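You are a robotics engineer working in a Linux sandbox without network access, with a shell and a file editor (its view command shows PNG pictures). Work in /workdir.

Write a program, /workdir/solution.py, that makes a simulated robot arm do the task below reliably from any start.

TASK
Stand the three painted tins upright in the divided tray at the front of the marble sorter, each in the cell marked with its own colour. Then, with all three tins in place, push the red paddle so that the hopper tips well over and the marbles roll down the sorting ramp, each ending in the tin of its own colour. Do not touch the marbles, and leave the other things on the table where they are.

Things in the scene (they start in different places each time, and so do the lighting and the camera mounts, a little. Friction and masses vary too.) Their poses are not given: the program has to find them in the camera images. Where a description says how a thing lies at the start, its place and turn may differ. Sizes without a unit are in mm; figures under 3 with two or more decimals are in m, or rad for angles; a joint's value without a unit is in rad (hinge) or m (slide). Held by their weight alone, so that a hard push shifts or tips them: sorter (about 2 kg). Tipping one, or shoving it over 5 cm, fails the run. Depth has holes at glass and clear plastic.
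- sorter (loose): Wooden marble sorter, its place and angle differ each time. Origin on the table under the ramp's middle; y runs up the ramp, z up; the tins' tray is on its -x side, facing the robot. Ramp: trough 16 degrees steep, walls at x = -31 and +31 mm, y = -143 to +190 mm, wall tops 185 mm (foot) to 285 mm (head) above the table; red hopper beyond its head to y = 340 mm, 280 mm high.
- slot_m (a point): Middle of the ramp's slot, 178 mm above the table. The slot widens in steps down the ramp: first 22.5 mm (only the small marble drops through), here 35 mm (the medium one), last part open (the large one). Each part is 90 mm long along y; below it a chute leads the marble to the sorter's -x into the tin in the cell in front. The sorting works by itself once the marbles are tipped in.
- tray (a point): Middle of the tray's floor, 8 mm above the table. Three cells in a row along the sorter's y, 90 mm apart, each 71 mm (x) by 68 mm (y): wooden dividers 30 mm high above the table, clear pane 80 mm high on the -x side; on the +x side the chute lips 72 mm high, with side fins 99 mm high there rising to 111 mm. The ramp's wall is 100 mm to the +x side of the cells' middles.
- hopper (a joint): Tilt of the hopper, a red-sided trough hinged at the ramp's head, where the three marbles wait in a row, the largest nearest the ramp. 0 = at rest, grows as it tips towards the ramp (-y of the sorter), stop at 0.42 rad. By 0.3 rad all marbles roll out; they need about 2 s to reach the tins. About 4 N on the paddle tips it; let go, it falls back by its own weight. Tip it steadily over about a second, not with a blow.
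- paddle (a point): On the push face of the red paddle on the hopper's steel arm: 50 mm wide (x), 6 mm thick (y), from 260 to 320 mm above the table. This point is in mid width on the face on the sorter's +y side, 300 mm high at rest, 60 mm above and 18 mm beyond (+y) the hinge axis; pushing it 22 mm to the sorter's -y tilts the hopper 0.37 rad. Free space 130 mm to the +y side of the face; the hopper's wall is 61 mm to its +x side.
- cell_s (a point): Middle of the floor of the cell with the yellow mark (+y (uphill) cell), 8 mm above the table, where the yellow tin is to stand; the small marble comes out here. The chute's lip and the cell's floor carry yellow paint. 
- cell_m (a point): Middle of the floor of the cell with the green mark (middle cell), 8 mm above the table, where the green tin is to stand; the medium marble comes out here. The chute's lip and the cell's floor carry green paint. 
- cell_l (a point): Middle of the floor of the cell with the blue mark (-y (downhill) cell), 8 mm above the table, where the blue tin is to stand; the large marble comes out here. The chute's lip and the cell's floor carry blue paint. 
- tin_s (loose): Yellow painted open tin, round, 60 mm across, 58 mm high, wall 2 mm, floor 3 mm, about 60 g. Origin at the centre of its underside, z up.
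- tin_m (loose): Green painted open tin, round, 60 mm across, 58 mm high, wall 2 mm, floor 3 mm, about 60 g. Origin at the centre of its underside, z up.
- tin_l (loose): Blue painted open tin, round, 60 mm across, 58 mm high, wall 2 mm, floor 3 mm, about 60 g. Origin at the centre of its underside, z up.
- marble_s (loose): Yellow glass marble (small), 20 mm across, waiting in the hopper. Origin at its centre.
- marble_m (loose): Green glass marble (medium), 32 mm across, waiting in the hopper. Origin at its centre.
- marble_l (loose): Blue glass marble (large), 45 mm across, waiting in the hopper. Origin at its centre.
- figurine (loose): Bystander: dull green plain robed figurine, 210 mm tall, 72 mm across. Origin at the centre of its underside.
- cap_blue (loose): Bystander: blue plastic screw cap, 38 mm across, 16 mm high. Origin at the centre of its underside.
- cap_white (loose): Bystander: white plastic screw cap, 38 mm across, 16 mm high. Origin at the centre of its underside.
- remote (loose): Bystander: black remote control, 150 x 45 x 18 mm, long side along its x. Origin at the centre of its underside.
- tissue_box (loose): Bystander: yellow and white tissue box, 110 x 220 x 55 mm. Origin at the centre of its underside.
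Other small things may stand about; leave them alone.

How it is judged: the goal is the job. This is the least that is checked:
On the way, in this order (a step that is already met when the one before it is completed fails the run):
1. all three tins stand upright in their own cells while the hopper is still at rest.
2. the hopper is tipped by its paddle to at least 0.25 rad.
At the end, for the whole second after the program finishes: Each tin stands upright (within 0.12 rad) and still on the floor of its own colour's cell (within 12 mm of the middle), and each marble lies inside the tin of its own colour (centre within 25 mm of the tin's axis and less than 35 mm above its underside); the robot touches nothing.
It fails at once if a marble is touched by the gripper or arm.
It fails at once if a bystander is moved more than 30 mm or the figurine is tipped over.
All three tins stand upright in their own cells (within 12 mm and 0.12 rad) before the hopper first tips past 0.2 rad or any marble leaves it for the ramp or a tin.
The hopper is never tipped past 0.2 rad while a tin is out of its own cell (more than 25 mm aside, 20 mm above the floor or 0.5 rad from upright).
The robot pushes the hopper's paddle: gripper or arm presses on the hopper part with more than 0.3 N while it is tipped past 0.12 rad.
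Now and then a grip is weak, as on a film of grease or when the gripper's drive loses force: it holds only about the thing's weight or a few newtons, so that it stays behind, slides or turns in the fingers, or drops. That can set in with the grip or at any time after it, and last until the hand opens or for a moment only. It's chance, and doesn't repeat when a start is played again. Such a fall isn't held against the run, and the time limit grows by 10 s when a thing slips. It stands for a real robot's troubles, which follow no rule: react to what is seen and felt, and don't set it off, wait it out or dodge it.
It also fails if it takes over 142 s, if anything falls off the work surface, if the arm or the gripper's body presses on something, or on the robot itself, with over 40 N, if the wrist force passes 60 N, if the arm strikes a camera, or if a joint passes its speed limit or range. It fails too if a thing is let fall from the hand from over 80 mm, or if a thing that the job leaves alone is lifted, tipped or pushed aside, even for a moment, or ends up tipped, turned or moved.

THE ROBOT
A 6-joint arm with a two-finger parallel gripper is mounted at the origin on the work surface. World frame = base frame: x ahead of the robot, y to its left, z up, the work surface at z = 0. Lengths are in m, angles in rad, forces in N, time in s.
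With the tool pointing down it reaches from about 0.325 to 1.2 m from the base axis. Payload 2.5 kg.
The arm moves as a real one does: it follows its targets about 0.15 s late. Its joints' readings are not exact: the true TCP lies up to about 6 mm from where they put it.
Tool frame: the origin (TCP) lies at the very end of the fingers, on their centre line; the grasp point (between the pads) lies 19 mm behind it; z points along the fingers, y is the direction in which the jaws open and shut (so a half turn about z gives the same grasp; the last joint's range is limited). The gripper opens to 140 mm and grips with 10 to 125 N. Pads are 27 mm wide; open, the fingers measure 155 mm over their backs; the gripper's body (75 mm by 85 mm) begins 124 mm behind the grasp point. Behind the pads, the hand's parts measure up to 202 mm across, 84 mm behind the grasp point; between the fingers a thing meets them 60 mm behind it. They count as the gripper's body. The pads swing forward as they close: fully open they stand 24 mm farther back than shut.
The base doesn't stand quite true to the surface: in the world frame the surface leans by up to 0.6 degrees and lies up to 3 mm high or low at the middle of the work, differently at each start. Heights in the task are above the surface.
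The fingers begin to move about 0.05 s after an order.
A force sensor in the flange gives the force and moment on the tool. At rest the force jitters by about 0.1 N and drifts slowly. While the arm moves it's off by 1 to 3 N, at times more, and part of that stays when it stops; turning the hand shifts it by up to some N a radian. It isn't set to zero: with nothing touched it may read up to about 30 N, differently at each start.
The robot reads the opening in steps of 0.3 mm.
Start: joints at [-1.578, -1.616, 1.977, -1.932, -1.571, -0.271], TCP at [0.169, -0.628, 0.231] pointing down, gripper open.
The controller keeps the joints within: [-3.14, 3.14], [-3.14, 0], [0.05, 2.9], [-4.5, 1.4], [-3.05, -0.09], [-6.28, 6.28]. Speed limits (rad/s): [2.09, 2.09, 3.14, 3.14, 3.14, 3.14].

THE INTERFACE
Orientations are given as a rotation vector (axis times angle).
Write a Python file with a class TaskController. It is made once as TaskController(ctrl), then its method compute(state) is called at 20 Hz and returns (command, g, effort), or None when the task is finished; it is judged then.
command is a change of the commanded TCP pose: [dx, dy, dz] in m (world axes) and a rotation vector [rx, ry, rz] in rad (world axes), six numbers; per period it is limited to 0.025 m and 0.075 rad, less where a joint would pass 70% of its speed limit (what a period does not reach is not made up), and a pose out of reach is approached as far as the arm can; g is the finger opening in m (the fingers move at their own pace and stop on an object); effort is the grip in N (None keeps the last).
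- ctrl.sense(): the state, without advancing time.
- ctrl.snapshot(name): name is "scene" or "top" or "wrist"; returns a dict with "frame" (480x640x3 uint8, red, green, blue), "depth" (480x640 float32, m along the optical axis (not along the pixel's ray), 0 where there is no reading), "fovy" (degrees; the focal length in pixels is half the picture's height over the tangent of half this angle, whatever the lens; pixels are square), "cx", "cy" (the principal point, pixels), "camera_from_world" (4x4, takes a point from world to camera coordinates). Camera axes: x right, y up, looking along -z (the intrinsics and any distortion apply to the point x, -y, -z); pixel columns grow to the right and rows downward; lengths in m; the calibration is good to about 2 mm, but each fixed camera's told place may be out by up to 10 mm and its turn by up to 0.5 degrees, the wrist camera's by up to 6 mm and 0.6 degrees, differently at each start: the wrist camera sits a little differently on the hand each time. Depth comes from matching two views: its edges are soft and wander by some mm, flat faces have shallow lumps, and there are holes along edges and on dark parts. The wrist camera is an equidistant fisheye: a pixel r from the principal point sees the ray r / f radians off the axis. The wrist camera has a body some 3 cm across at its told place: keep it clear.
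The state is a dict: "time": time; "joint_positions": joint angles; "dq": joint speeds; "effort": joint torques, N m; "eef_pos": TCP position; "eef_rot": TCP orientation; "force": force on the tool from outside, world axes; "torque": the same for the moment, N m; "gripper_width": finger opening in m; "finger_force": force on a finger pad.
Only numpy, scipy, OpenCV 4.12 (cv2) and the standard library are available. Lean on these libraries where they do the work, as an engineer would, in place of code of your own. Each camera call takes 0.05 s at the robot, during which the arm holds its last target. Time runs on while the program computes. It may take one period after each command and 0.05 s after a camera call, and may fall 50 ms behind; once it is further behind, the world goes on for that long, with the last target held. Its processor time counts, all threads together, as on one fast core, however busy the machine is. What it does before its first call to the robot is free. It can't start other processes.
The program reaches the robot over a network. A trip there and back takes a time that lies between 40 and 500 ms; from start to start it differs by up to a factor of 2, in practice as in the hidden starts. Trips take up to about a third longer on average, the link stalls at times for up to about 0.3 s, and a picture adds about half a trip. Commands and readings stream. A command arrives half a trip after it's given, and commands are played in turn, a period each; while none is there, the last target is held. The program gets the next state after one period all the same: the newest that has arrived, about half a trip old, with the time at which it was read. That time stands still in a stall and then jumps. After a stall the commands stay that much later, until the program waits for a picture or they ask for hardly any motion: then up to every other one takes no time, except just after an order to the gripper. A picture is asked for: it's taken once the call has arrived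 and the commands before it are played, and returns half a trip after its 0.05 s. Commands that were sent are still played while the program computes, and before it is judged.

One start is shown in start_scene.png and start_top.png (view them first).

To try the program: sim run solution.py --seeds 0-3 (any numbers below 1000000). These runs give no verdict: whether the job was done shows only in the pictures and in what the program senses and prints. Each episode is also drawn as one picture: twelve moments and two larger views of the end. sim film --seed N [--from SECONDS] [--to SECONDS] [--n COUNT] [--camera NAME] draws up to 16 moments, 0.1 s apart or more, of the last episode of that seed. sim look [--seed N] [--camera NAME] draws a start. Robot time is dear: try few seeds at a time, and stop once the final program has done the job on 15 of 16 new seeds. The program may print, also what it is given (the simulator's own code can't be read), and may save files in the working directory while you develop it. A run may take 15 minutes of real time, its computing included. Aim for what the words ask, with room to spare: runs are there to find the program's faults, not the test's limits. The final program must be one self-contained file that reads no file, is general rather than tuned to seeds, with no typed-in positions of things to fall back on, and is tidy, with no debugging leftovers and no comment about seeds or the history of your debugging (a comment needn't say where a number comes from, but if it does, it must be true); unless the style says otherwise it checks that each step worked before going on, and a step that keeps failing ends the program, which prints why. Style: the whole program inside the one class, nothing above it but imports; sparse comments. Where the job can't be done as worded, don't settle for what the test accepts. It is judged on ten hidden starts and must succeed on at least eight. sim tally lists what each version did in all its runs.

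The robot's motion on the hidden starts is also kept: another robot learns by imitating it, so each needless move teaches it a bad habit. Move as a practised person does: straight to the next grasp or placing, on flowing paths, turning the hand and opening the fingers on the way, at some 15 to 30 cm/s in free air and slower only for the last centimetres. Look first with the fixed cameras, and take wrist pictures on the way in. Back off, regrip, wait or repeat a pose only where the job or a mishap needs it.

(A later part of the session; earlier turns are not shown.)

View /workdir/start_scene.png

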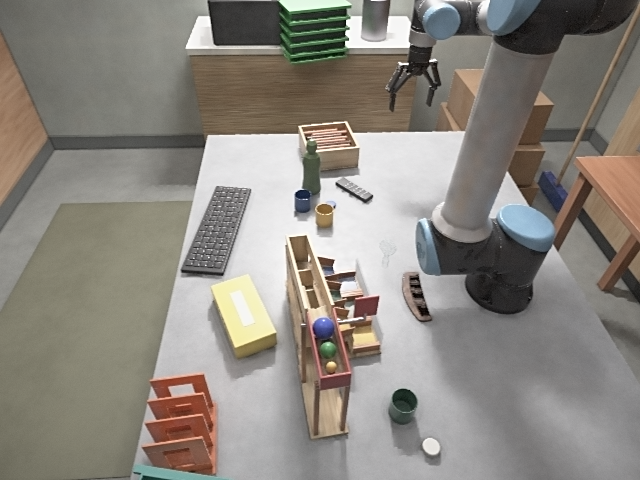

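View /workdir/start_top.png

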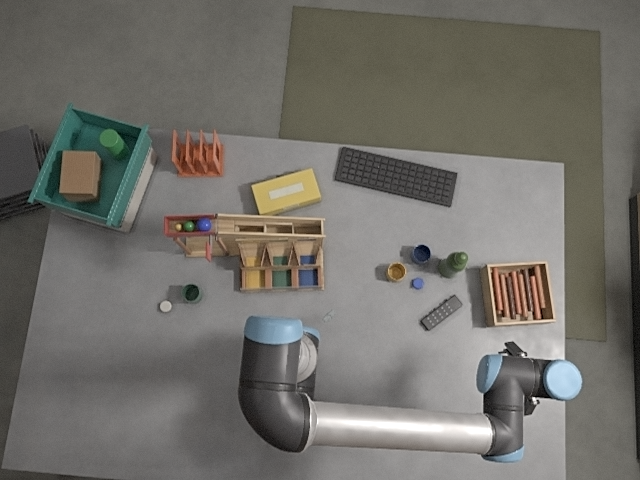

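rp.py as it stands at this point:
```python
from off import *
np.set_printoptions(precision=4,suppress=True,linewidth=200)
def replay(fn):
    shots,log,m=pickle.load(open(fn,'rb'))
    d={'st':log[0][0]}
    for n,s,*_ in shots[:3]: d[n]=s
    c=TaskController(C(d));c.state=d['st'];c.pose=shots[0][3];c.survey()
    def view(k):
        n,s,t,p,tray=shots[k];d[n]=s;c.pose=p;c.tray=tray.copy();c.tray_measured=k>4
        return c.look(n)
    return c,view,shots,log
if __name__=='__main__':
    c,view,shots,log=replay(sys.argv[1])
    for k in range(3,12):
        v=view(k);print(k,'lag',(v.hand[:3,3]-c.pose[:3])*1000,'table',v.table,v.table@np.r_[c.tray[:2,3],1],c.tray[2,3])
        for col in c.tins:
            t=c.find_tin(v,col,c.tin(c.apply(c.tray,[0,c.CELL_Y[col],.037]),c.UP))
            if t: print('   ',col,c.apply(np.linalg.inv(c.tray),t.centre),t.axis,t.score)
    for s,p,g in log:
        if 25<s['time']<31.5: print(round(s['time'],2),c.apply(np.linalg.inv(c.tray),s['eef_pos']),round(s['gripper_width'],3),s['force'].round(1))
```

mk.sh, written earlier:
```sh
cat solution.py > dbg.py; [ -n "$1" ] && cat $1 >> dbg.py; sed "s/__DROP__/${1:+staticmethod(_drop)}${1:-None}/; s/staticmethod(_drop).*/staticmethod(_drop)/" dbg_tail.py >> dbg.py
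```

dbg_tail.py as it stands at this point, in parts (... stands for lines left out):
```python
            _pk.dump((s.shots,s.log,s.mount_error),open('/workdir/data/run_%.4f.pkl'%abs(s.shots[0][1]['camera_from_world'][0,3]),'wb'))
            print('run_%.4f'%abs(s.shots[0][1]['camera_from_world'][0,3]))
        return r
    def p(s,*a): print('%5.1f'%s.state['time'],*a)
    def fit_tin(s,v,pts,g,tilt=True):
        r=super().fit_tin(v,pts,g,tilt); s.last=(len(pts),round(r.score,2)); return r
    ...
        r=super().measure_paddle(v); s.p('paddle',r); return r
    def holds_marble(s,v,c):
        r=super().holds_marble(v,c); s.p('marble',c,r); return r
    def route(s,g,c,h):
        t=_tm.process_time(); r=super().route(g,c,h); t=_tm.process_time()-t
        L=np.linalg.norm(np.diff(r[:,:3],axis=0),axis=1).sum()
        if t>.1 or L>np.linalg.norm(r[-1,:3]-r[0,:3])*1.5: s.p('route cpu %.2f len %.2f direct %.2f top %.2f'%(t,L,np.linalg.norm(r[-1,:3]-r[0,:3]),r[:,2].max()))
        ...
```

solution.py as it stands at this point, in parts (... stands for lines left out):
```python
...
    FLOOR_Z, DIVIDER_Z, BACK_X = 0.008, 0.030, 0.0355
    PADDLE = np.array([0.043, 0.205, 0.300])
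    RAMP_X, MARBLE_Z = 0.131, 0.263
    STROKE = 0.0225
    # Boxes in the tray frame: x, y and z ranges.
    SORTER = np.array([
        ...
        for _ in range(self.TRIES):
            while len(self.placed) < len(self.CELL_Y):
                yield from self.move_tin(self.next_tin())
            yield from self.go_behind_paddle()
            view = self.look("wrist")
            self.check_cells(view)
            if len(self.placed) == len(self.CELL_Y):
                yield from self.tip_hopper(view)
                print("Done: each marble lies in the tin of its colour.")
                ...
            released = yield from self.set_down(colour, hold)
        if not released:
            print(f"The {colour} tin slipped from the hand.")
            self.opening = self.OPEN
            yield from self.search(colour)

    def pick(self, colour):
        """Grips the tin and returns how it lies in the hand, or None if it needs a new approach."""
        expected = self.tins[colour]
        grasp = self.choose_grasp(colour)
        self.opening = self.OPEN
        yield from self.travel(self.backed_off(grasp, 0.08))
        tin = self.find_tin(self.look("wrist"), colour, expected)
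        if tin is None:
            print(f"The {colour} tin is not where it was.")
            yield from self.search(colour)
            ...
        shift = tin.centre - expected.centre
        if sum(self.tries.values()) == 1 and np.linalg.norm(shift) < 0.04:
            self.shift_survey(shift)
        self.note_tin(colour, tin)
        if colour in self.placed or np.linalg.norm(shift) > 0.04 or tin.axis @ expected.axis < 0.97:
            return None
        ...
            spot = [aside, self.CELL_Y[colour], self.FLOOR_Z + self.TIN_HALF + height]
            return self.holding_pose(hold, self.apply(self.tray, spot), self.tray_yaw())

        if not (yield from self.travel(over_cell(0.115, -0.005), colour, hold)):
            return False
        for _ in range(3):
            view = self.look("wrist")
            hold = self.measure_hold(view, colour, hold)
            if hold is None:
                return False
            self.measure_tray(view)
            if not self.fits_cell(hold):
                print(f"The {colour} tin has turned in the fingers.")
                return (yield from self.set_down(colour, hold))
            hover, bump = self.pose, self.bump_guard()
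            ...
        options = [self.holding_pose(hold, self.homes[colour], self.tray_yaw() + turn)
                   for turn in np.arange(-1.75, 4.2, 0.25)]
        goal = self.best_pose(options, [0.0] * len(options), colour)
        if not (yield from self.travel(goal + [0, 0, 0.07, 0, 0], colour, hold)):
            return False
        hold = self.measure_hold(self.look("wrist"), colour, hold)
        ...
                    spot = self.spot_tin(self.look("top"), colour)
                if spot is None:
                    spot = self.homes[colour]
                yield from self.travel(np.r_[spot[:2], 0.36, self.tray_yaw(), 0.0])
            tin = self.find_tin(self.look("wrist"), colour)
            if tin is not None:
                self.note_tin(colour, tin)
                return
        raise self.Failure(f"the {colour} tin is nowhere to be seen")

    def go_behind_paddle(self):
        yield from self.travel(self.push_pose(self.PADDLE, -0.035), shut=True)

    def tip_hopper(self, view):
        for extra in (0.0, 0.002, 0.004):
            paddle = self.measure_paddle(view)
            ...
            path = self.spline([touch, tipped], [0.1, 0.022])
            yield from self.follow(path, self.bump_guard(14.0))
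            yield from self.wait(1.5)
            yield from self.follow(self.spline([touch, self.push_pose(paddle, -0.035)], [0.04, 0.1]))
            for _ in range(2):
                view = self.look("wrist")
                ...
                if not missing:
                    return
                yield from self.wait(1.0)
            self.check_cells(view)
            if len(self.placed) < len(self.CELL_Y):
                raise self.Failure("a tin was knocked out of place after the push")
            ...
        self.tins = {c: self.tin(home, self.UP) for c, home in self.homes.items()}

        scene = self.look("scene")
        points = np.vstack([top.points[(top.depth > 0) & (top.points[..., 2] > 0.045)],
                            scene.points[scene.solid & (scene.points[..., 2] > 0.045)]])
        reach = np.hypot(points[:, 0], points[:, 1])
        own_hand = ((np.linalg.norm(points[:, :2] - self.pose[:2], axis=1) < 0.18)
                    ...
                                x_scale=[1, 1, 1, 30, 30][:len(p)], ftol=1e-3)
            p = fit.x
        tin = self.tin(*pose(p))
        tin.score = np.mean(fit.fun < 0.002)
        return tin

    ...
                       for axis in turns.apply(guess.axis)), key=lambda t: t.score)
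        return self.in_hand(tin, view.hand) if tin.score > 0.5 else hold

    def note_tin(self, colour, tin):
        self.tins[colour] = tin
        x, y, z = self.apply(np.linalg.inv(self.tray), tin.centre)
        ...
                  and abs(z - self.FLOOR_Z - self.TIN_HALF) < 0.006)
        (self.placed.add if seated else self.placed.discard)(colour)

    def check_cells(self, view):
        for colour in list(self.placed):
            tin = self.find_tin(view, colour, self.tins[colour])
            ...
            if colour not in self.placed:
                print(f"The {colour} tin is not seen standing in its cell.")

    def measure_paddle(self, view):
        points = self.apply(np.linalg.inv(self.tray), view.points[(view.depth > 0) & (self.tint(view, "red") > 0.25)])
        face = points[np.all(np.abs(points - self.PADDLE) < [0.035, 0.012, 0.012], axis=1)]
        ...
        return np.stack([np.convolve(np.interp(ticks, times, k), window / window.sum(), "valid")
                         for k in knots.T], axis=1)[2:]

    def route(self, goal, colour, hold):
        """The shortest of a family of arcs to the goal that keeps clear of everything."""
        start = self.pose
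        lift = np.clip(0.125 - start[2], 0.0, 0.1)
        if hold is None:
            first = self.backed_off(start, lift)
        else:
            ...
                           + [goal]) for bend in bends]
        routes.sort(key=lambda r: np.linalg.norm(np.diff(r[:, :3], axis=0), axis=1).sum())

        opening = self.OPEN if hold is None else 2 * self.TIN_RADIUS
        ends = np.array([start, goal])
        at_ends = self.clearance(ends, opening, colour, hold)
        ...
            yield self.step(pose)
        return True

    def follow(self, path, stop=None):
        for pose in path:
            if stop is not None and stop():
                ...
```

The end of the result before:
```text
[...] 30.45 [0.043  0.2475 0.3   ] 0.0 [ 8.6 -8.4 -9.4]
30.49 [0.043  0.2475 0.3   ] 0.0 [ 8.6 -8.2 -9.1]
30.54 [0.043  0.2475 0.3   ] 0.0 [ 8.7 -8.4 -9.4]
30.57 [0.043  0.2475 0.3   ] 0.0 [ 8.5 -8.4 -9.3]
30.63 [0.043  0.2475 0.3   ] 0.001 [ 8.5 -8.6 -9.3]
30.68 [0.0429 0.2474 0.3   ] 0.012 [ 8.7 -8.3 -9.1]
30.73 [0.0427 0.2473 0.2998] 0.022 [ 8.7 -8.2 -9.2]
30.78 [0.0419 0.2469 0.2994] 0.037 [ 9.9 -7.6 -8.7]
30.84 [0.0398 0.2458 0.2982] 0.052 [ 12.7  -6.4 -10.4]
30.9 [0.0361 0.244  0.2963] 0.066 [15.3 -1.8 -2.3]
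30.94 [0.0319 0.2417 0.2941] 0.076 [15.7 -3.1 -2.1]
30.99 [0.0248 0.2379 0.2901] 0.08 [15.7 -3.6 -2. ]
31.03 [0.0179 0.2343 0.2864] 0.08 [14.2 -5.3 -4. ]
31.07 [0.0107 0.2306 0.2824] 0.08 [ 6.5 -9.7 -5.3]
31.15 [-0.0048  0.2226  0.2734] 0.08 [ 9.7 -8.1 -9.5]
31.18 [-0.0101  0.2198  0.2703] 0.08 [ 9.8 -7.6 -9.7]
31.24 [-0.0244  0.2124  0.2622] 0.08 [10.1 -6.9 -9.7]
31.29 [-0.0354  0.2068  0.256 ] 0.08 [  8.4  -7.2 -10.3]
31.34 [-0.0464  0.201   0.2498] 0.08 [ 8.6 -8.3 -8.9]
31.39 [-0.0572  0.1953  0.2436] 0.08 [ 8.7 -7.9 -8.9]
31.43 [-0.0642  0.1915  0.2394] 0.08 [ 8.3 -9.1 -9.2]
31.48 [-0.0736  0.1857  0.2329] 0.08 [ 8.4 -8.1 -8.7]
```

```bash
cd /workdir; python3 - <<'E'
s=open('solution.py').read()
def rep(a,b):
    global s
    assert s.count(a)==1,a
    s=s.replace(a,b)
rep('''        self.opening = self.OPEN
        yield from self.travel(self.backed_off(grasp, 0.08))''','''        yield from self.travel(self.backed_off(grasp, 0.08), self.OPEN)''')
rep("self.travel(over_cell(0.115, -0.005), colour, hold)","self.carry(over_cell(0.115, -0.005), colour, hold)")
rep("self.travel(goal + [0, 0, 0.07, 0, 0], colour, hold)","self.carry(goal + [0, 0, 0.07, 0, 0], colour, hold)")
rep("0.36, self.tray_yaw(), 0.0])","0.36, self.tray_yaw(), 0.0], self.OPEN)")
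rep('''            yield from self.go_behind_paddle()
''','''            yield from self.travel(self.push_pose(self.PADDLE, -self.STANDOFF), 0.0)
''')
rep('''    def go_behind_paddle(self):
        yield from self.travel(self.push_pose(self.PADDLE, -0.035), shut=True)

''','')
rep("STROKE = 0.0225","STROKE, STANDOFF = 0.0225, 0.04")
rep("self.push_pose(paddle, -0.035)]","self.push_pose(paddle, -self.STANDOFF)]")
rep('''            self.check_cells(view)
            if len(self.placed) < len(self.CELL_Y):
                raise self.Failure("a tin was knocked out of place after the push")
''','')
rep('''            self.measure_tray(view)
''','''            self.measure_tray(view)
            self.check_cells(view, all_in_sight=False)
''')
rep('''            self.check_cells(view)
''','''            self.check_cells(view, all_in_sight=True)
''')
a=s.index("    def check_cells");b=s.index("    def measure_paddle")
s=s[:a]+'''    def check_cells(self, view, all_in_sight):
        for colour in sorted(self.placed):
            tin = self.find_tin(view, colour, self.tins[colour])
            if tin is not None:
                self.note_tin(view, colour, tin)
            elif all_in_sight:
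                self.placed.discard(colour)
            if colour not in self.placed:
                print(f"The {colour} tin is not seen standing in its cell.")

'''+s[b:]
a=s.index("    def note_tin");b=s.index("    def check_cells")
s=s[:a]+'''    def note_tin(self, view, colour, tin):
        self.tins[colour] = tin
        x, y, _ = self.apply(np.linalg.inv(self.tray), tin.centre)
        height = tin.centre[2] - view.table @ np.r_[tin.centre[:2], 1.0]
        seated = (np.hypot(x, y - self.CELL_Y[colour]) < 0.012 and tin.axis[2] > np.cos(0.12)
                  and abs(height - self.FLOOR_Z - self.TIN_HALF) < 0.006)
        (self.placed.add if seated else self.placed.discard)(colour)

'''+s[b:]
rep('''        tin = self.find_tin(self.look("wrist"), colour, expected)
''','''        view = self.look("wrist")
        tin = self.find_tin(view, colour, expected)
''')
rep('''            tin = self.find_tin(self.look("wrist"), colour)
''','''            view = self.look("wrist")
            tin = self.find_tin(view, colour)
''')
s=s.replace("self.note_tin(colour, tin)","self.note_tin(view, colour, tin)")
rep("tin.score = np.mean(fit.fun < 0.002)","tin.score = np.mean(fit.fun < 0.007 * np.linalg.norm(sight, axis=1))")
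rep("def route(self, goal, colour, hold):","def route(self, goal, opening, colour=None, hold=None):")
rep('''"""The shortest of a family of arcs to the goal that keeps clear of everything."""''','''"""The shortest of a family of arcs to the goal that keeps clear of everything.

        The fingers start for `opening` half way along it.
        """''')
a=s.index("        opening = self.OPEN if hold is None else");b=s.index("    def follow(")
s=s[:a]+'''        before = self.opening if hold is None else opening
        ends = np.array([start, goal])
        at_ends = np.r_[self.clearance(ends[:1], before, colour, hold),
                        self.clearance(ends[1:], opening, colour, hold)]
        best, least = None, np.inf
        for waypoints in routes:
            path = self.spline(waypoints, self.FAST, blend=0.45)
            poses = path[::2]
            half = len(poses) // 2
            gaps = np.full(len(poses), np.inf)
            for part, width in ((np.s_[:half + 3], before), (np.s_[half:], opening)):
                gaps[part] = np.minimum(gaps[part], self.clearance(poses[part], width, colour, hold))
            # Near a tight start or goal the margin shrinks to what is there.
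            away = np.linalg.norm(poses[:, None, :2] - ends[:, :2], axis=2)
            needed = np.minimum(self.MARGIN, np.min(np.minimum(at_ends - 0.003, 0.015) + 0.25 * away, axis=1))
            shortfall = np.max(needed - gaps)
            if shortfall < least:
                best, least = path, shortfall
            if shortfall <= 0:
                break
        if least > 0.015:
            raise self.Failure("there is no free way for the hand")
        return best

    # ---- Moving ----

    def travel(self, goal, opening):
        path = self.route(goal, opening)
        yield from self.follow(path[:len(path) // 2])
        self.opening = opening
        yield from self.follow(path[len(path) // 2:])

    def carry(self, goal, colour, hold):
        """Returns False, after braking, if the tin is lost on the way."""
        path = self.route(goal, 2 * self.TIN_RADIUS, colour, hold)
        for pose in path:
            if self.hand_empty():
                self.tins[colour].centre = np.r_[self.state["eef_pos"][:2], self.TIN_HALF]
                yield from self.follow(self.pose + np.outer([0.8, 1.4, 1.8, 2.0], pose - self.pose))
                return False
            yield self.step(pose)
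        return True

'''+s[b:]
rep('''        points = np.vstack([top.points[(top.depth > 0) & (top.points[..., 2] > 0.045)],
''','''        arm = cv2.dilate(np.uint8((top.depth > 0) & (top.points[..., 2] > 0.45)), np.ones((31, 31))) > 0
        points = np.vstack([top.points[(top.depth > 0) & (top.points[..., 2] > 0.045) & ~arm],
''')
open('solution.py','w').write(s)
s=open('dbg_tail.py').read()
rep("def route(s,g,c,h)","def route(s,*a)");rep("route(g,c,h)","route(*a)")
rep("print('%5.1f'%s.state['time'],*a)","print('%5.1f'%s.state['time'],' '.join(map(str,a)).replace('array','').replace('np.float64',''))")
open('dbg_tail.py','w').write(s)
E
OMP_NUM_THREADS=1 python3 off.py | grep tray;python3 rp.py data/r0a.pkl | head -24;  sh mk.sh; sim run dbg.py --seeds 0-2
```

```text
0 t0.17 tray [0.444 0.008] -0.182 mount [ 3.6 -1.2  1.5] 3237 fig 0.216
1 t0.16 tray [0.452 0.1  ] 0.112 mount [2.1 4.5 1.5] 2679 fig 0.192
2 t0.16 tray [0.503 0.004] -0.15 mount [ 4.8 -0.6 -0.9] 2908 fig 0.20400000000000001
3 t0.16 tray [0.514 0.006] 0.011 mount [0.6 0.  2.1] 3678 fig 0.228
4 t0.17 tray [0.421 0.115] -0.015 mount [-0.9  0.  -4.2] 3414 fig 0.24
5 t0.16 tray [0.452 0.044] -0.086 mount [-4.5 -0.6 -2.1] 3174 fig 0.20400000000000001
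6 t0.19 tray [0.472 0.019] -0.078 mount [ 0.6 -1.8  3.9] 3644 fig 0.216
7 t0.17 tray [0.508 0.041] -0.096 mount [0.6 1.5 2.1] 3374 fig 0.20400000000000001
8 t0.15 tray [ 0.468 -0.041] 0.053 mount [1.8 2.1 1.8] 3196 fig 0.228
9 t0.15 tray [0.523 0.029] 0.059 mount [-0.3 -2.1  1.5] 2900 fig 0.20400000000000001
10 t0.15 tray [0.466 0.026] -0.16 mount [ 3.6  4.2 -3.3] 3132 fig 0.20400000000000001
11 t0.16 tray [ 0.442 -0.002] -0.152 mount [ 5.1 -2.1 -2.1] 3232 fig 0.216
3 lag [-1.5279 -1.5402  0.705 ] table [-0.0045 -0.0007  0.0018] -0.00021187864041096556 6.938893903907228e-18
4 lag [-0.3092 -2.3139  0.4094] table [-0.0055 -0.006   0.0056] 0.0031358433271653783 0.00027627195918590933
5 lag [-2.6483 -2.6634  0.2348] table [-0.0033 -0.0088  0.0072] 0.005762363958904485 0.0031805846697435815
    yellow [0.0005 0.0884 0.0402] [0. 0. 1.] 0.856858846918489
6 lag [0.2744 2.2039 0.1229] table [-0.0056 -0.004   0.0039] 0.0014454143596464787 0.0031805846697435815
    yellow [-0.      0.0895  0.0364] [0. 0. 1.] 0.8492063492063492
7 lag [-3.2349  0.8426  0.8796] table [-0.0148  0.0028  0.0097] 0.003304086528022065 0.0014404578750268492
8 lag [-0.231  -2.8578  0.7571] table [-0.0056 -0.0032  0.0036] 0.0012074448791781797 0.0014404578750268492
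    yellow [0.0002 0.0885 0.0371] [0. 0. 1.] 0.8297029702970297
    green [-0.0004 -0.0012  0.037 ] [0. 0. 1.] 0.9947368421052631
9 lag [-2.3639 -2.4752 -0.3923] table [-0.0037 -0.0078  0.0072] 0.0056181286823355926 0.001204385240632812
    yellow [0.0087 0.0946 0.0413] [0. 0. 1.] 0.9500959692898272
    green [0.0035 0.005  0.041 ] [0. 0. 1.] 0.9824253075571178
    blue [ 0.001  -0.084   0.0426] [0. 0. 1.] 0.9661354581673307
10 lag [-1.9871  1.6592  1.5501] table [-0.0053 -0.006   0.0056] 0.003272637600243258 0.001204385240632812
    yellow [0.001  0.0886 0.039 ] [0. 0. 1.] 0.8436911487758946
    green [-0.0003 -0.001   0.0393] [ 0.0014 -0.0318  0.9995] 0.6459143968871596
    blue [-0.0026 -0.0905  0.0374] [-0.0438 -0.0414  0.9982] 0.6925465838509317
11 lag [-2.5939 -1.0287 -1.343 ] table [-0.0043 -0.0079  0.0074] 0.005578107107460591 0.001204385240632812
    yellow [0.0012 0.086  0.0413] [0. 0. 1.] 0.8012048192771084
    green [-0.0013 -0.0049  0.0649] [-0.0297 -0.0179  0.9994] 0.6759259259259259
    blue [-0.0017 -0.0939  0.0306] [-0.0661 -0.0532 -0.9964] 0.7373211963589077
25.44 [-0.0058 -0.0909  0.1523] 0.057 [  8.9  -8.7 -10. ]
25.5 [-0.0058 -0.0909  0.1523] 0.057 [ 8.9 -8.5 -9.9]
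seed 0: ran (37.63 s, 0.27 s of it while the program computed)
  peaks (forces smoothed over 0.04 s; joint_speed as a share of its limit): {'wrist_N': 7.32, 'joint_speed': 0.45}
  printed:
      4.9 find yellow ('tray', ([ 0.0247, -0.3836,  0.0289]), 'ax', ([0., 0., 1.]), (0.96), 3656)
      9.4 hold yellow (([-0.0007,  0.0001,  0.0003]), ([ 0.0008,  0.0062, -1.    ]), (7214, (0.99))) ff 25.2
      9.4 tray shift [-0.0022 -0.0053  0.0029] 0.0285
     13.2 find green ('tray', ([-0.0151,  0.2584,  0.0309]), 'ax', ([0., 0., 1.]), (0.99), 4504)
     16.9 hold green (([ 0.    , -0.0002,  0.0005]), ([-0.2264,  0.0118, -0.974 ]), (7089, (0.98))) ff 25.2
     16.9 tray shift [-0.0002  0.0012 -0.0017] 0.0054
     16.9 find yellow ('tray', ([0.0008, 0.0883, 0.0372]), 'ax', ([0., 0., 1.]), (0.91), 3446)
     21.5 find blue ('tray', ([ 0.1782, -0.3136,  0.0275]), 'ax', ([0., 0., 1.]), (0.98), 3639)
     25.5 hold blue (([-0.0004, -0.0005,  0.0002]), ([-0.0088,  0.0157, -0.9998]), (6632, (0.99))) ff 17.4
     25.5 tray shift [-0.      0.0012 -0.0003] 0.0048
     25.5 find green ('tray', ([-0.0004, -0.0024,  0.037 ]), 'ax', ([0., 0., 1.]), (0.99), 2058)
     25.5 find yellow ('tray', ([0.0012, 0.0873, 0.0371]), 'ax', ([0., 0., 1.]), (0.91), 3162)
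     30.8 find blue ('tray', ([ 0.0038, -0.0947,  0.043 ]), 'ax', ([0., 0., 1.]), (0.97), 1392)
     30.8 find green ('tray', ([ 0.0011, -0.0058,  0.0416]), 'ax', ([0., 0., 1.]), (0.99), 982)
     30.8 find yellow ('tray', ([0.0037, 0.0843, 0.0417]), 'ax', ([0., 0., 1.]), (0.84), 2034)
     30.8 paddle [0.0482 0.1996 0.3   ]
     36.1 marble yellow True
     36.1 marble green True
     36.1 marble blue True
    Done: each marble lies in the tin of its colour.
    end 35.4833
    run_0.0424
seed 1: ran (36.02 s, 0.35 s of it while the program computed)
  peaks (forces smoothed over 0.04 s; joint_speed as a share of its limit): {'wrist_N': 8.08, 'joint_speed': 0.47}
  printed:
      4.4 find green ('tray', ([-0.0395, -0.4941,  0.0282]), 'ax', ([0., 0., 1.]), (0.99), 3702)
      8.8 hold green (([-0.    ,  0.0001,  0.0001]), ([-0.0235,  0.0044, -0.9997]), (6516, (1.0))) ff 25.2
      8.8 tray shift [ 0.0031 -0.0053 -0.0003] 0.0231
     12.9 find blue ('tray', ([-0.0134,  0.2912,  0.0305]), 'ax', ([0., 0., 1.]), (0.99), 3822)
     17.2 hold blue (([ 0.0003, -0.0001,  0.0002]), ([-0.0263,  0.0124, -0.9996]), (7104, (0.99))) ff 25.2
     17.2 tray shift [-0.0003  0.0001 -0.0004] -0.0046
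     17.2 find green ('tray', ([0.0014, 0.    , 0.037 ]), 'ax', ([0., 0., 1.]), (0.99), 2314)
     20.9 find yellow ('tray', ([-0.0194, -0.3241,  0.0284]), 'ax', ([0., 0., 1.]), (0.98), 3803)
     25.1 hold yellow (([ 0.0001, -0.    ,  0.0001]), ([-0.0286,  0.0055, -0.9996]), (7245, (0.99))) ff 25.2
     25.1 tray shift [ 0.0008 -0.0014  0.0009] -0.0018
     25.1 find blue ('tray', ([ 0.002 , -0.09  ,  0.0372]), 'ax', ([0., 0., 1.]), (0.98), 2894)
     25.1 find green ('tray', ([0.0011, 0.0004, 0.0373]), 'ax', ([0., 0., 1.]), (0.99), 2821)
     29.3 find blue ('tray', ([ 0.003 , -0.0929,  0.0393]), 'ax', ([0., 0., 1.]), (0.97), 1408)
     29.3 find green ('tray', ([ 0.0024, -0.0019,  0.0386]), 'ax', ([0., 0., 1.]), (0.98), 1118)
     29.3 find yellow ('tray', ([0.002 , 0.0868, 0.0387]), 'ax', ([ 0.0176, -0.0215,  0.9996]), (0.8), 1045)
     29.3 paddle [0.0437 0.2014 0.3   ]
     34.6 marble yellow True
     34.6 marble green True
     34.6 marble blue True
    Done: each marble lies in the tin of its colour.
    end 34.0167
    run_0.0097
seed 2: ran (39.59 s, 0.45 s of it while the program computed)
  peaks (forces smoothed over 0.04 s; joint_speed as a share of its limit): {'wrist_N': 8.27, 'joint_speed': 0.48}
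  printed:
      4.5 find blue ('tray', ([ 0.0433, -0.3828,  0.0274]), 'ax', ([0., 0., 1.]), (0.99), 3636)
      8.4 hold blue (([0.0001, 0.0006, 0.0006]), ([-0.1434, -0.0013, -0.9897]), (7213, (0.98))) ff 25.2
      8.4 tray shift [ 0.0007 -0.0059  0.003 ] 0.0239
     12.6 find yellow ('tray', ([ 0.141 , -0.2313,  0.0309]), 'ax', ([0., 0., 1.]), (0.98), 2484)
    The yellow tin slipped from the hand.
     15.5 find yellow ('tray', ([ 0.138 , -0.2311,  0.0299]), 'ax', ([0., 0., 1.]), (0.96), 2464)
     16.8 find yellow ('tray', ([ 0.1396, -0.2308,  0.031 ]), 'ax', ([0., 0., 1.]), (0.99), 2765)
     21.3 hold yellow (([-0.0001,  0.0005,  0.0011]), ([-0.0139, -0.0069, -0.9999]), (6330, (0.99))) ff 25.2
     21.3 tray shift [-0.001  -0.0005 -0.    ] -0.0038
     21.3 find blue ('tray', ([ 0.0008, -0.089 ,  0.037 ]), 'ax', ([0., 0., 1.]), (0.97), 2671)
     24.7 find green ('tray', ([-0.1098,  0.187 ,  0.028 ]), 'ax', ([0., 0., 1.]), (0.99), 3083)
     28.2 hold green (([-0.0001,  0.0004,  0.0006]), ([-0.0293, -0.0089, -0.9995]), (5897, (0.99))) ff 25.1
     28.2 tray shift [0.0003 0.0006 0.    ] -0.0018
     28.2 find blue ('tray', ([ 0.0008, -0.0904,  0.0371]), 'ax', ([0., 0., 1.]), (0.96), 2767)
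     28.2 find yellow ('tray', ([0.001 , 0.089 , 0.0371]), 'ax', ([0., 0., 1.]), (0.96), 3170)
     32.7 find blue ('tray', ([ 0.0013, -0.0891,  0.0388]), 'ax', ([0., 0., 1.]), (0.96), 1237)
     32.7 find green ('tray', ([-0.0007,  0.0011,  0.0381]), 'ax', ([0., 0., 1.]), (0.98), 1069)
     32.7 find yellow ('tray', ([0.0004, 0.0899, 0.039 ]), 'ax', ([ 0.0261, -0.0636,  0.9976]), (0.8), 918)
     32.7 paddle [0.045  0.2013 0.3   ]
     38.1 marble yellow True
     38.1 marble green True
     38.1 marble blue True
    Done: each marble lies in the tin of its colour.
    end 37.5167
    run_0.0189
seed 0 drawn, picture: /workdir/pics/film_19_0.png
seed 1 drawn, picture: /workdir/pics/film_19_1.png
seed 2 drawn, picture: /workdir/pics/film_19_2.png
3 run
```

View /workdir/pics/film_19_2.png

```bash
cd /workdir; cat > lg.py <<'E'
from rp import *
c,view,shots,log=replay(sys.argv[1]);view(len(shots)-1)
a,b=map(float,sys.argv[2:4]);st=int(sys.argv[4]) if len(sys.argv)>4 else 1
for s,p,g in log[::st]:
    if a<s['time']<b: print('%.2f'%s['time'],(c.apply(np.linalg.inv(c.tray),s['eef_pos'])*1000).round(1),round(s['gripper_width'],4),round(s['finger_force'],1),(s['force']@c.tray[:3,:3]).round(1))
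E
python3 lg.py data/run_0.0189.pkl 13.5 15.6; python3 lg.py data/run_0.0189.pkl 32.7 38 2;python3 lg.py data/run_0.0424.pkl 30.8 36 2; python3 lg.py data/run_0.0424.pkl 22.4 28 4; sim film --seed 0 --from 31 --to 36 --n 12 --camera wrist; sim tally
```

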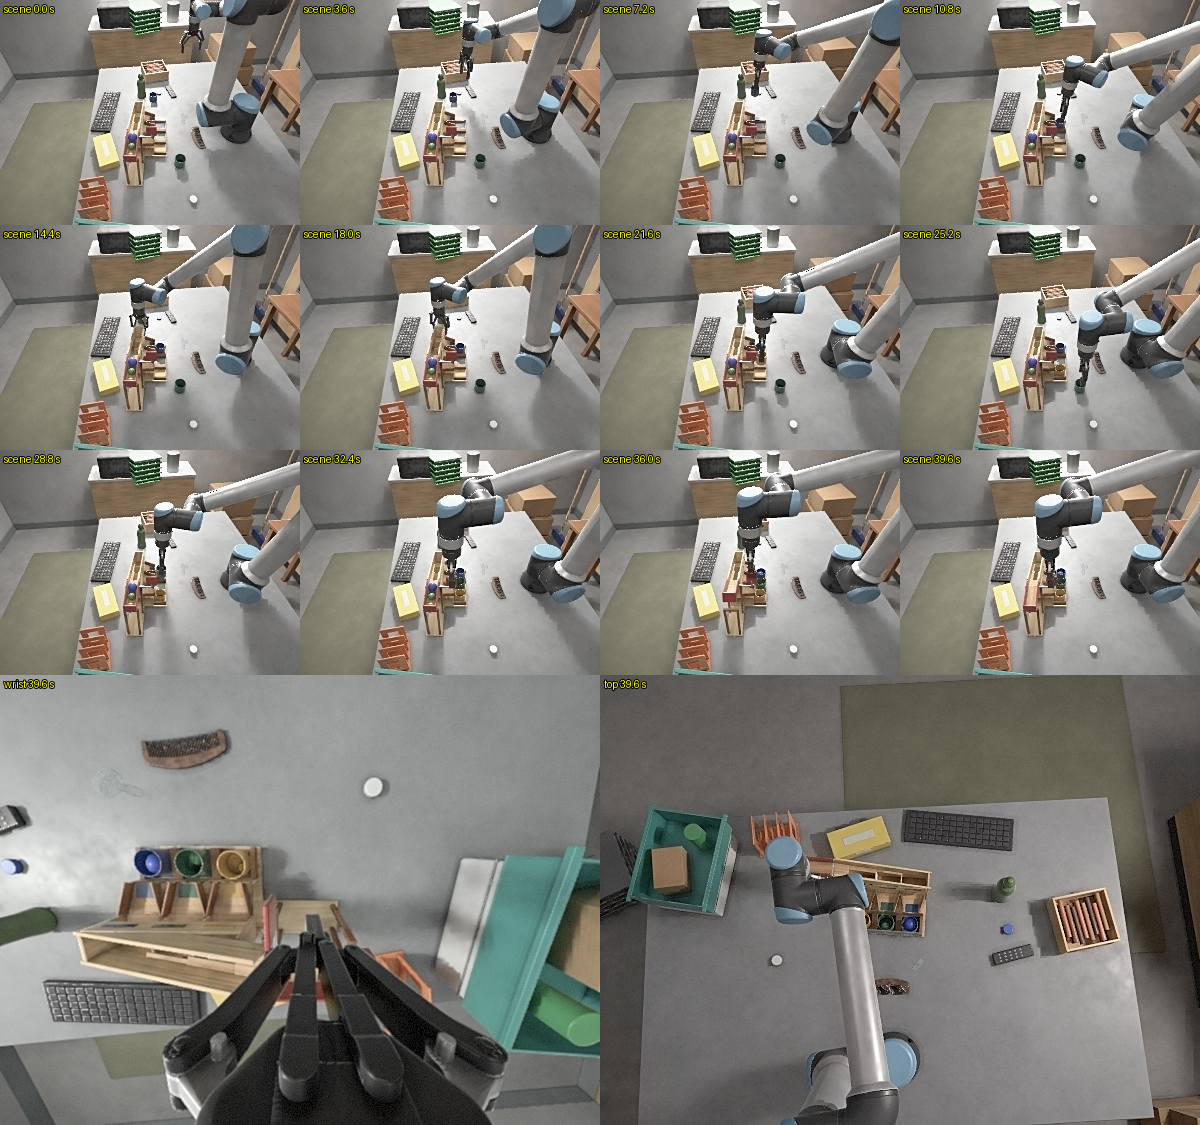

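```text
13.57 [ 143.  -230.4   53.9] 0.0802 0.0 [-0.3 -3.4 -8.7]
13.62 [ 142.9 -230.4   47.7] 0.0802 0.0 [ 0.1 -3.3 -8.3]
13.68 [ 142.9 -230.4   42.6] 0.0802 0.0 [ 0.3 -3.3 -8.5]
13.72 [ 142.8 -230.4   38.4] 0.0802 0.0 [-1.  -3.3 -9.3]
13.77 [ 142.8 -230.4   35.7] 0.0802 0.0 [ 0.1 -3.  -9.2]
13.82 [ 142.8 -230.4   33.1] 0.0802 0.0 [ 0.1 -3.9 -8.6]
13.88 [ 142.8 -230.5   31.8] 0.0802 0.0 [-0.3 -3.1 -8.4]
13.93 [ 142.8 -230.5   31.1] 0.0802 0.0 [ 0.2 -2.9 -8.2]
13.97 [ 142.9 -230.5   30.8] 0.0802 0.0 [-0.2 -3.1 -8.4]
14.01 [ 142.9 -230.5   30.6] 0.0802 0.0 [-0.5 -3.3 -8.4]
14.07 [ 143.  -230.6   30.5] 0.066 0.0 [-0.3 -3.1 -8.2]
14.11 [ 143.  -230.6   30.5] 0.0578 11.0 [-7.8 -3.   5. ]
14.18 [ 143.2 -230.7   30.7] 0.0574 26.2 [-0.3 -2.8 -4.2]
14.21 [ 143.2 -230.7   30.7] 0.0574 26.1 [-0.4 -3.  -5. ]
14.27 [ 143.2 -230.7   30.7] 0.0574 26.1 [-0.5 -2.6 -4.6]
14.32 [ 143.2 -230.7   30.7] 0.0574 26.1 [-0.4 -2.5 -5.3]
14.38 [ 143.1 -230.7   30.8] 0.0578 19.0 [-0.3 -3.2 -8.4]
14.42 [ 142.9 -230.5   31. ] 0.0581 6.7 [ 0.3 -2.7 -9.5]
14.47 [ 142.8 -230.5   32.3] 0.0581 5.0 [ 0.1 -3.3 -9.5]
14.53 [ 142.7 -230.4   34.6] 0.0581 4.7 [ -0.8  -3.  -10.7]
14.57 [ 142.6 -230.3   38.7] 0.0581 4.3 [ -0.8  -2.5 -10.3]
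14.62 [ 142.5 -230.2   45.1] 0.0581 3.7 [ -0.3  -2.8 -10.3]
14.68 [ 142.5 -230.2   53.9] 0.0581 0.2 [-0.7 -2.9 -9.9]
14.72 [ 142.5 -230.2   64.6] 0.0392 0.0 [-0.2 -3.1 -9.1]
14.78 [ 142.2 -230.1   76.5] 0.0189 0.0 [-0.6 -2.8 -8.4]
14.82 [ 141.2 -229.8   88.7] 0.0017 0.0 [ 0.5 -3.8 -8.5]
14.88 [ 138.7 -229.2  100.4] 0.0 0.0 [ 1.2 -3.6 -8.2]
14.92 [ 135.3 -228.3  109.3] 0.0 0.0 [-0.2 -3.8 -7.4]
15.53 [  50.  -205.9  153.6] 0.0 0.0 [-1.3 -3.3 -7.8]
15.59 [  49.6 -205.9  153.7] 0.0 0.0 [-1.1 -3.3 -7.8]
32.97 [ 43.  252.5 300. ] 0.0 0.0 [-4.5 -3.6 -8.4]
33.07 [ 43.  252.5 300. ] 0.0 0.0 [-4.4 -3.5 -8. ]
33.17 [ 43.  252.5 300. ] 0.0 0.0 [-4.6 -3.5 -8.1]
33.27 [ 43.  252.5 300. ] 0.0 0.0 [-4.5 -3.6 -7.9]
33.35 [ 43. 252. 300.] 0.0 0.0 [-4.2 -3.1 -8. ]
33.47 [ 43.2 248.4 300. ] 0.0 0.0 [-3.6 -2.1 -8.2]
33.57 [ 43.5 241.2 300. ] 0.0 0.0 [-4.  -2.4 -8.4]
33.67 [ 44.  232.1 300. ] 0.0 0.0 [-3.8 -2.8 -8.3]
33.77 [ 44.5 222.6 300. ] 0.0 0.0 [-3.7 -2.9 -8. ]
33.87 [ 44.8 215.  300. ] 0.0 0.0 [-4.1 -3.6 -8.4]
33.97 [ 45.  210.4 300.2] -0.0 2.2 [-4.6  0.7 -5.1]
34.07 [ 45.2 207.4 300.4] -0.0 2.3 [-4.   1.8 -3.5]
34.15 [ 45.2 205.4 300.5] -0.0 2.2 [-4.3  1.2 -3.8]
34.27 [ 45.3 202.7 300.5] -0.0 2.0 [-3.1  0.5 -4.3]
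34.37 [ 45.3 200.4 300.5] -0.0 1.8 [-3.9  0.7 -4.4]
34.47 [ 45.2 198.2 300.4] -0.0 1.6 [-2.9 -0.3 -5.1]
34.47 [ 45.2 198.2 300.4] -0.0 1.6 [-2.9 -0.3 -5.1]
34.67 [ 45.3 193.8 300.4] -0.0 1.5 [-3.8 -0.4 -5.2]
34.75 [ 45.2 192.2 300.4] -0.0 1.4 [-3.3 -1.1 -5.3]
34.87 [ 45.2 190.8 300.4] -0.0 1.3 [-3.1 -1.2 -5.5]
34.97 [ 45.2 189.1 300.3] -0.0 1.2 [-2.8 -1.  -6.9]
35.07 [ 45.2 187.6 300.2] -0.0 0.9 [-2.1 -1.3 -8. ]
35.16 [ 45.2 186.8 300.2] -0.0 0.9 [-2.2 -1.3 -8.5]
35.24 [ 45.2 186.6 300.1] -0.0 0.9 [-1.9 -0.9 -8.2]
35.35 [ 45.1 186.5 300.2] -0.0 1.0 [-2.7 -1.2 -8. ]
35.45 [ 45.1 186.5 300.1] -0.0 0.9 [-3.8 -1.3 -7.8]
35.57 [ 45.1 186.4 300.1] -0.0 0.9 [-3.6 -1.2 -7.9]
35.67 [ 45.  186.5 300.1] -0.0 0.9 [-3.2 -1.3 -7.7]
35.77 [ 45.  186.4 300.1] -0.0 0.9 [-3.2 -1.  -8. ]
35.87 [ 45.  186.4 300.1] -0.0 0.9 [-3.  -1.1 -7.8]
35.96 [ 45.  186.4 300.1] -0.0 0.9 [-3.3 -1.3 -7.6]
36.06 [ 45.  186.4 300.1] -0.0 0.9 [-3.3 -1.2 -7.6]
36.17 [ 45.1 186.4 300.1] -0.0 0.9 [-3.3 -1.3 -7.9]
36.27 [ 45.1 186.4 300.1] -0.0 0.9 [-3.4 -1.4 -7.6]
36.37 [ 45.  186.5 300.1] -0.0 0.9 [-3.2 -0.9 -7.9]
36.46 [ 45.  186.4 300.1] -0.0 0.9 [-3.4 -1.5 -7.6]
36.57 [ 45.  186.4 300.1] -0.0 0.9 [-3.2 -1.4 -7.5]
36.66 [ 45.1 186.5 300.1] -0.0 0.8 [-3.5 -1.3 -7.8]
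36.77 [ 45.  187.  300.1] -0.0 0.7 [-3.8 -2.1 -7.2]
36.87 [ 45.1 188.9 300.1] -0.0 0.7 [-3.2 -2.5 -7.2]
36.96 [ 45.1 191.8 300.2] -0.0 0.8 [-3.8 -2.5 -6.1]
37.06 [ 45.1 195.6 300.2] -0.0 0.8 [-3.8 -1.7 -6.6]
37.15 [ 45.1 199.2 300.1] -0.0 0.6 [-2.7 -2.3 -8.7]
37.27 [ 45.  203.8 300. ] -0.0 0.5 [-3.  -1.9 -9.2]
37.36 [ 45.  208.  299.9] -0.0 0.5 [-3.5 -2.  -8.6]
37.46 [ 45.  214.3 300. ] -0.0 0.0 [-3.6 -4.3 -8.3]
30.90 [ 43.  252.5 300. ] 0.0 0.0 [10.1 -6.8 -8.5]
30.99 [ 43.  252.5 300. ] 0.0 0.0 [10.1 -6.9 -8.4]
31.07 [ 43.  252.5 300. ] 0.0 0.0 [10.  -6.9 -8.5]
31.18 [ 43.  252.5 300. ] 0.0 0.0 [10.1 -6.6 -8.6]
31.29 [ 43.1 252.3 300. ] 0.0 0.0 [10.  -6.4 -8.8]
31.39 [ 43.2 251.1 300. ] 0.0 0.0 [ 9.8 -5.9 -8.7]
31.48 [ 43.6 247.8 300. ] 0.0 0.0 [10.  -5.9 -9.2]
31.59 [ 44.6 239.1 300. ] 0.0 0.0 [ 9.7 -6.4 -9.4]
31.70 [ 45.9 229.  300. ] 0.0 0.0 [10.3 -6.  -9.5]
31.80 [ 47.  219.7 300. ] 0.0 0.0 [10.4 -7.2 -9.1]
31.90 [ 47.8 212.4 300. ] 0.0 0.0 [10.4 -7.2 -9.8]
31.99 [ 48.1 208.3 300.1] -0.0 2.6 [ 8.1 -1.8 -5.1]
32.09 [ 48.3 205.6 300.4] -0.0 2.6 [ 8.4 -1.5 -4.9]
32.19 [ 48.4 203.2 300.5] -0.0 2.6 [ 8.6 -1.8 -3.8]
32.29 [ 48.5 200.9 300.6] -0.0 2.5 [ 9.3 -2.  -4.1]
32.39 [ 48.5 198.7 300.6] -0.0 2.1 [ 9.9 -2.4 -4.7]
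32.48 [ 48.5 196.8 300.5] -0.0 2.0 [ 9.8 -3.2 -4.8]
32.60 [ 48.5 194.  300.5] -0.0 1.7 [10.1 -4.7 -5.3]
32.70 [ 48.5 191.8 300.4] -0.0 1.7 [10.  -4.  -4.6]
32.79 [ 48.5 189.7 300.4] -0.0 1.6 [ 9.1 -4.9 -4.6]
32.89 [ 48.5 187.6 300.4] -0.0 1.4 [ 9.5 -4.7 -6. ]
32.99 [ 48.5 185.9 300.3] -0.0 0.9 [10.8 -5.7 -7.3]
33.08 [ 48.4 185.1 300.3] -0.0 1.2 [11.  -4.5 -7.4]
33.19 [ 48.4 184.8 300.2] -0.0 1.1 [11.3 -4.3 -7.5]
33.30 [ 48.4 184.7 300.2] -0.0 1.1 [11.1 -4.4 -7.9]
33.39 [ 48.4 184.7 300.2] -0.0 1.1 [10.6 -4.  -7.6]
33.49 [ 48.3 184.8 300.2] -0.0 1.0 [10.  -4.1 -8.1]
33.58 [ 48.3 184.7 300.1] -0.0 1.0 [10.2 -4.  -8.3]
33.70 [ 48.3 184.7 300.1] -0.0 1.0 [10.2 -4.3 -8.1]
33.79 [ 48.3 184.7 300.1] -0.0 1.0 [ 9.8 -4.4 -8.1]
33.89 [ 48.3 184.7 300.1] -0.0 1.0 [10.1 -4.4 -8.2]
33.98 [ 48.3 184.7 300.1] -0.0 1.0 [10.1 -4.2 -8.2]
34.09 [ 48.3 184.7 300.1] -0.0 1.0 [10.1 -4.2 -8.3]
34.19 [ 48.3 184.7 300.1] -0.0 1.0 [10.  -4.3 -8.2]
34.29 [ 48.3 184.7 300.1] -0.0 1.0 [10.  -4.3 -8.3]
34.37 [ 48.3 184.7 300.1] -0.0 1.0 [10.1 -4.5 -8. ]
34.48 [ 48.3 184.7 300.1] -0.0 1.0 [10.1 -4.2 -8.3]
34.60 [ 48.3 184.7 300.1] -0.0 1.0 [10.  -4.3 -8.2]
34.70 [ 48.3 184.8 300.1] -0.0 0.9 [10.  -4.5 -8.2]
34.80 [ 48.3 185.3 300.1] -0.0 0.8 [ 9.7 -5.5 -7.9]
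34.87 [ 48.3 186.3 300.2] -0.0 0.9 [ 9.6 -5.6 -7.3]
34.99 [ 48.4 190.1 300.2] -0.0 0.9 [10.  -5.8 -7.7]
35.08 [ 48.4 193.5 300.2] -0.0 0.9 [10.8 -6.7 -8. ]
35.19 [ 48.4 197.8 300.1] -0.0 0.6 [10.9 -6.2 -9.9]
35.29 [ 48.3 201.8 300. ] -0.0 0.6 [  9.6  -6.1 -10.2]
35.38 [ 48.2 205.2 299.9] -0.0 0.5 [ 10.6  -6.7 -10.7]
35.48 [ 48.2 211.5 300. ] -0.0 0.0 [10.  -8.3 -9.5]
22.44 [ 177.1 -316.1   73.7] 0.0802 0.0 [  0.4 -11.9  -9.1]
22.62 [ 176.9 -315.8   47.1] 0.0802 0.0 [  0.3 -12.4 -10.2]
22.84 [ 176.7 -315.5   30.5] 0.0802 0.0 [  0.7 -11.5  -9.4]
23.04 [ 176.8 -315.6   28.1] 0.076 0.0 [  0.8 -12.3  -9. ]
23.25 [ 177.1 -315.8   28.2] 0.0574 26.1 [  0.4 -11.9  -6.2]
23.44 [ 176.8 -315.6   28.7] 0.0574 25.8 [  0.3 -11.6 -10.8]
23.64 [ 176.4 -315.5   46.6] 0.0574 25.8 [  0.1 -12.1 -12.1]
23.85 [ 174.1 -314.3   94. ] 0.0574 25.8 [  2.2 -12.2  -9.7]
24.06 [ 149.7 -297.7  129.6] 0.0578 17.5 [  2.3 -12.9 -10.7]
24.25 [ 110.3 -270.6  146.6] 0.0578 17.4 [  4.8 -11.4  -9.6]
24.45 [  66.7 -240.7  161.9] 0.0578 17.4 [  4.8 -12.3 -10.7]
24.66 [  24.5 -207.4  175.1] 0.0578 17.4 [  6.3 -10.2  -9.1]
24.83 [   4.8 -170.2  173.9] 0.0578 17.4 [ 7.9 -9.7 -9.8]
25.77 [ -5.2 -91.1 152.3] 0.0578 17.4 [10.5 -7.5 -9.5]
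25.97 [ -5.2 -91.1 152.3] 0.0578 17.4 [10.1 -7.4 -9.3]
26.18 [ -4.1 -90.8 149.8] 0.0578 17.4 [ 9.8 -7.2 -9.4]
26.35 [ -1.1 -90.  134. ] 0.0578 17.4 [10.7 -7.4 -9.1]
26.57 [ -0.2 -89.6 101.1] 0.0578 17.4 [10.2 -7.5 -9.7]
26.74 [ -0.3 -89.6  73.8] 0.0578 17.4 [ 10.   -7.2 -10.2]
26.92 [ -0.4 -89.5  53.9] 0.0578 17.4 [ 10.1  -6.7 -10.3]
27.17 [ -0.5 -89.4  39.5] 0.0578 17.4 [10.1 -6.7 -9.9]
27.37 [ -0.5 -89.5  37.7] 0.0578 17.4 [ 10.6  -6.8 -10.1]
27.57 [ -0.4 -89.5  37.7] 0.0798 0.0 [10.5 -6.8 -8.9]
27.76 [ -0.6 -89.4  40.6] 0.0802 0.0 [  9.9  -6.8 -10.8]
27.97 [ -0.9 -89.6  70. ] 0.0802 0.0 [  9.9  -7.7 -11.3]
picture: /workdir/pics/part_0_0.png
version 1, grab.py: 2 runs, on seeds 0-1; peak wrist force 0 N, highest fall 0 mm, largest shift of a thing to be left alone 0 mm
version 2, grab.py: 12 runs, on seeds 0-11; peak wrist force 0 N, highest fall 0 mm, largest shift of a thing to be left alone 0 mm
version 3, ex.py: 1 runs, on seeds 0; peak wrist force 10 N, highest fall 1 mm, largest shift of a thing to be left alone 0 mm
version 4, dbg.py: 1 runs, on seeds 0; peak wrist force 13 N, highest fall 71 mm, largest shift of a thing to be left alone 3 mm
version 5, dbg.py: 3 runs, on seeds 0-2; peak wrist force 8 N, highest fall 81 mm, largest shift of a thing to be left alone 0 mm
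The program as it stands hasn't run.
```

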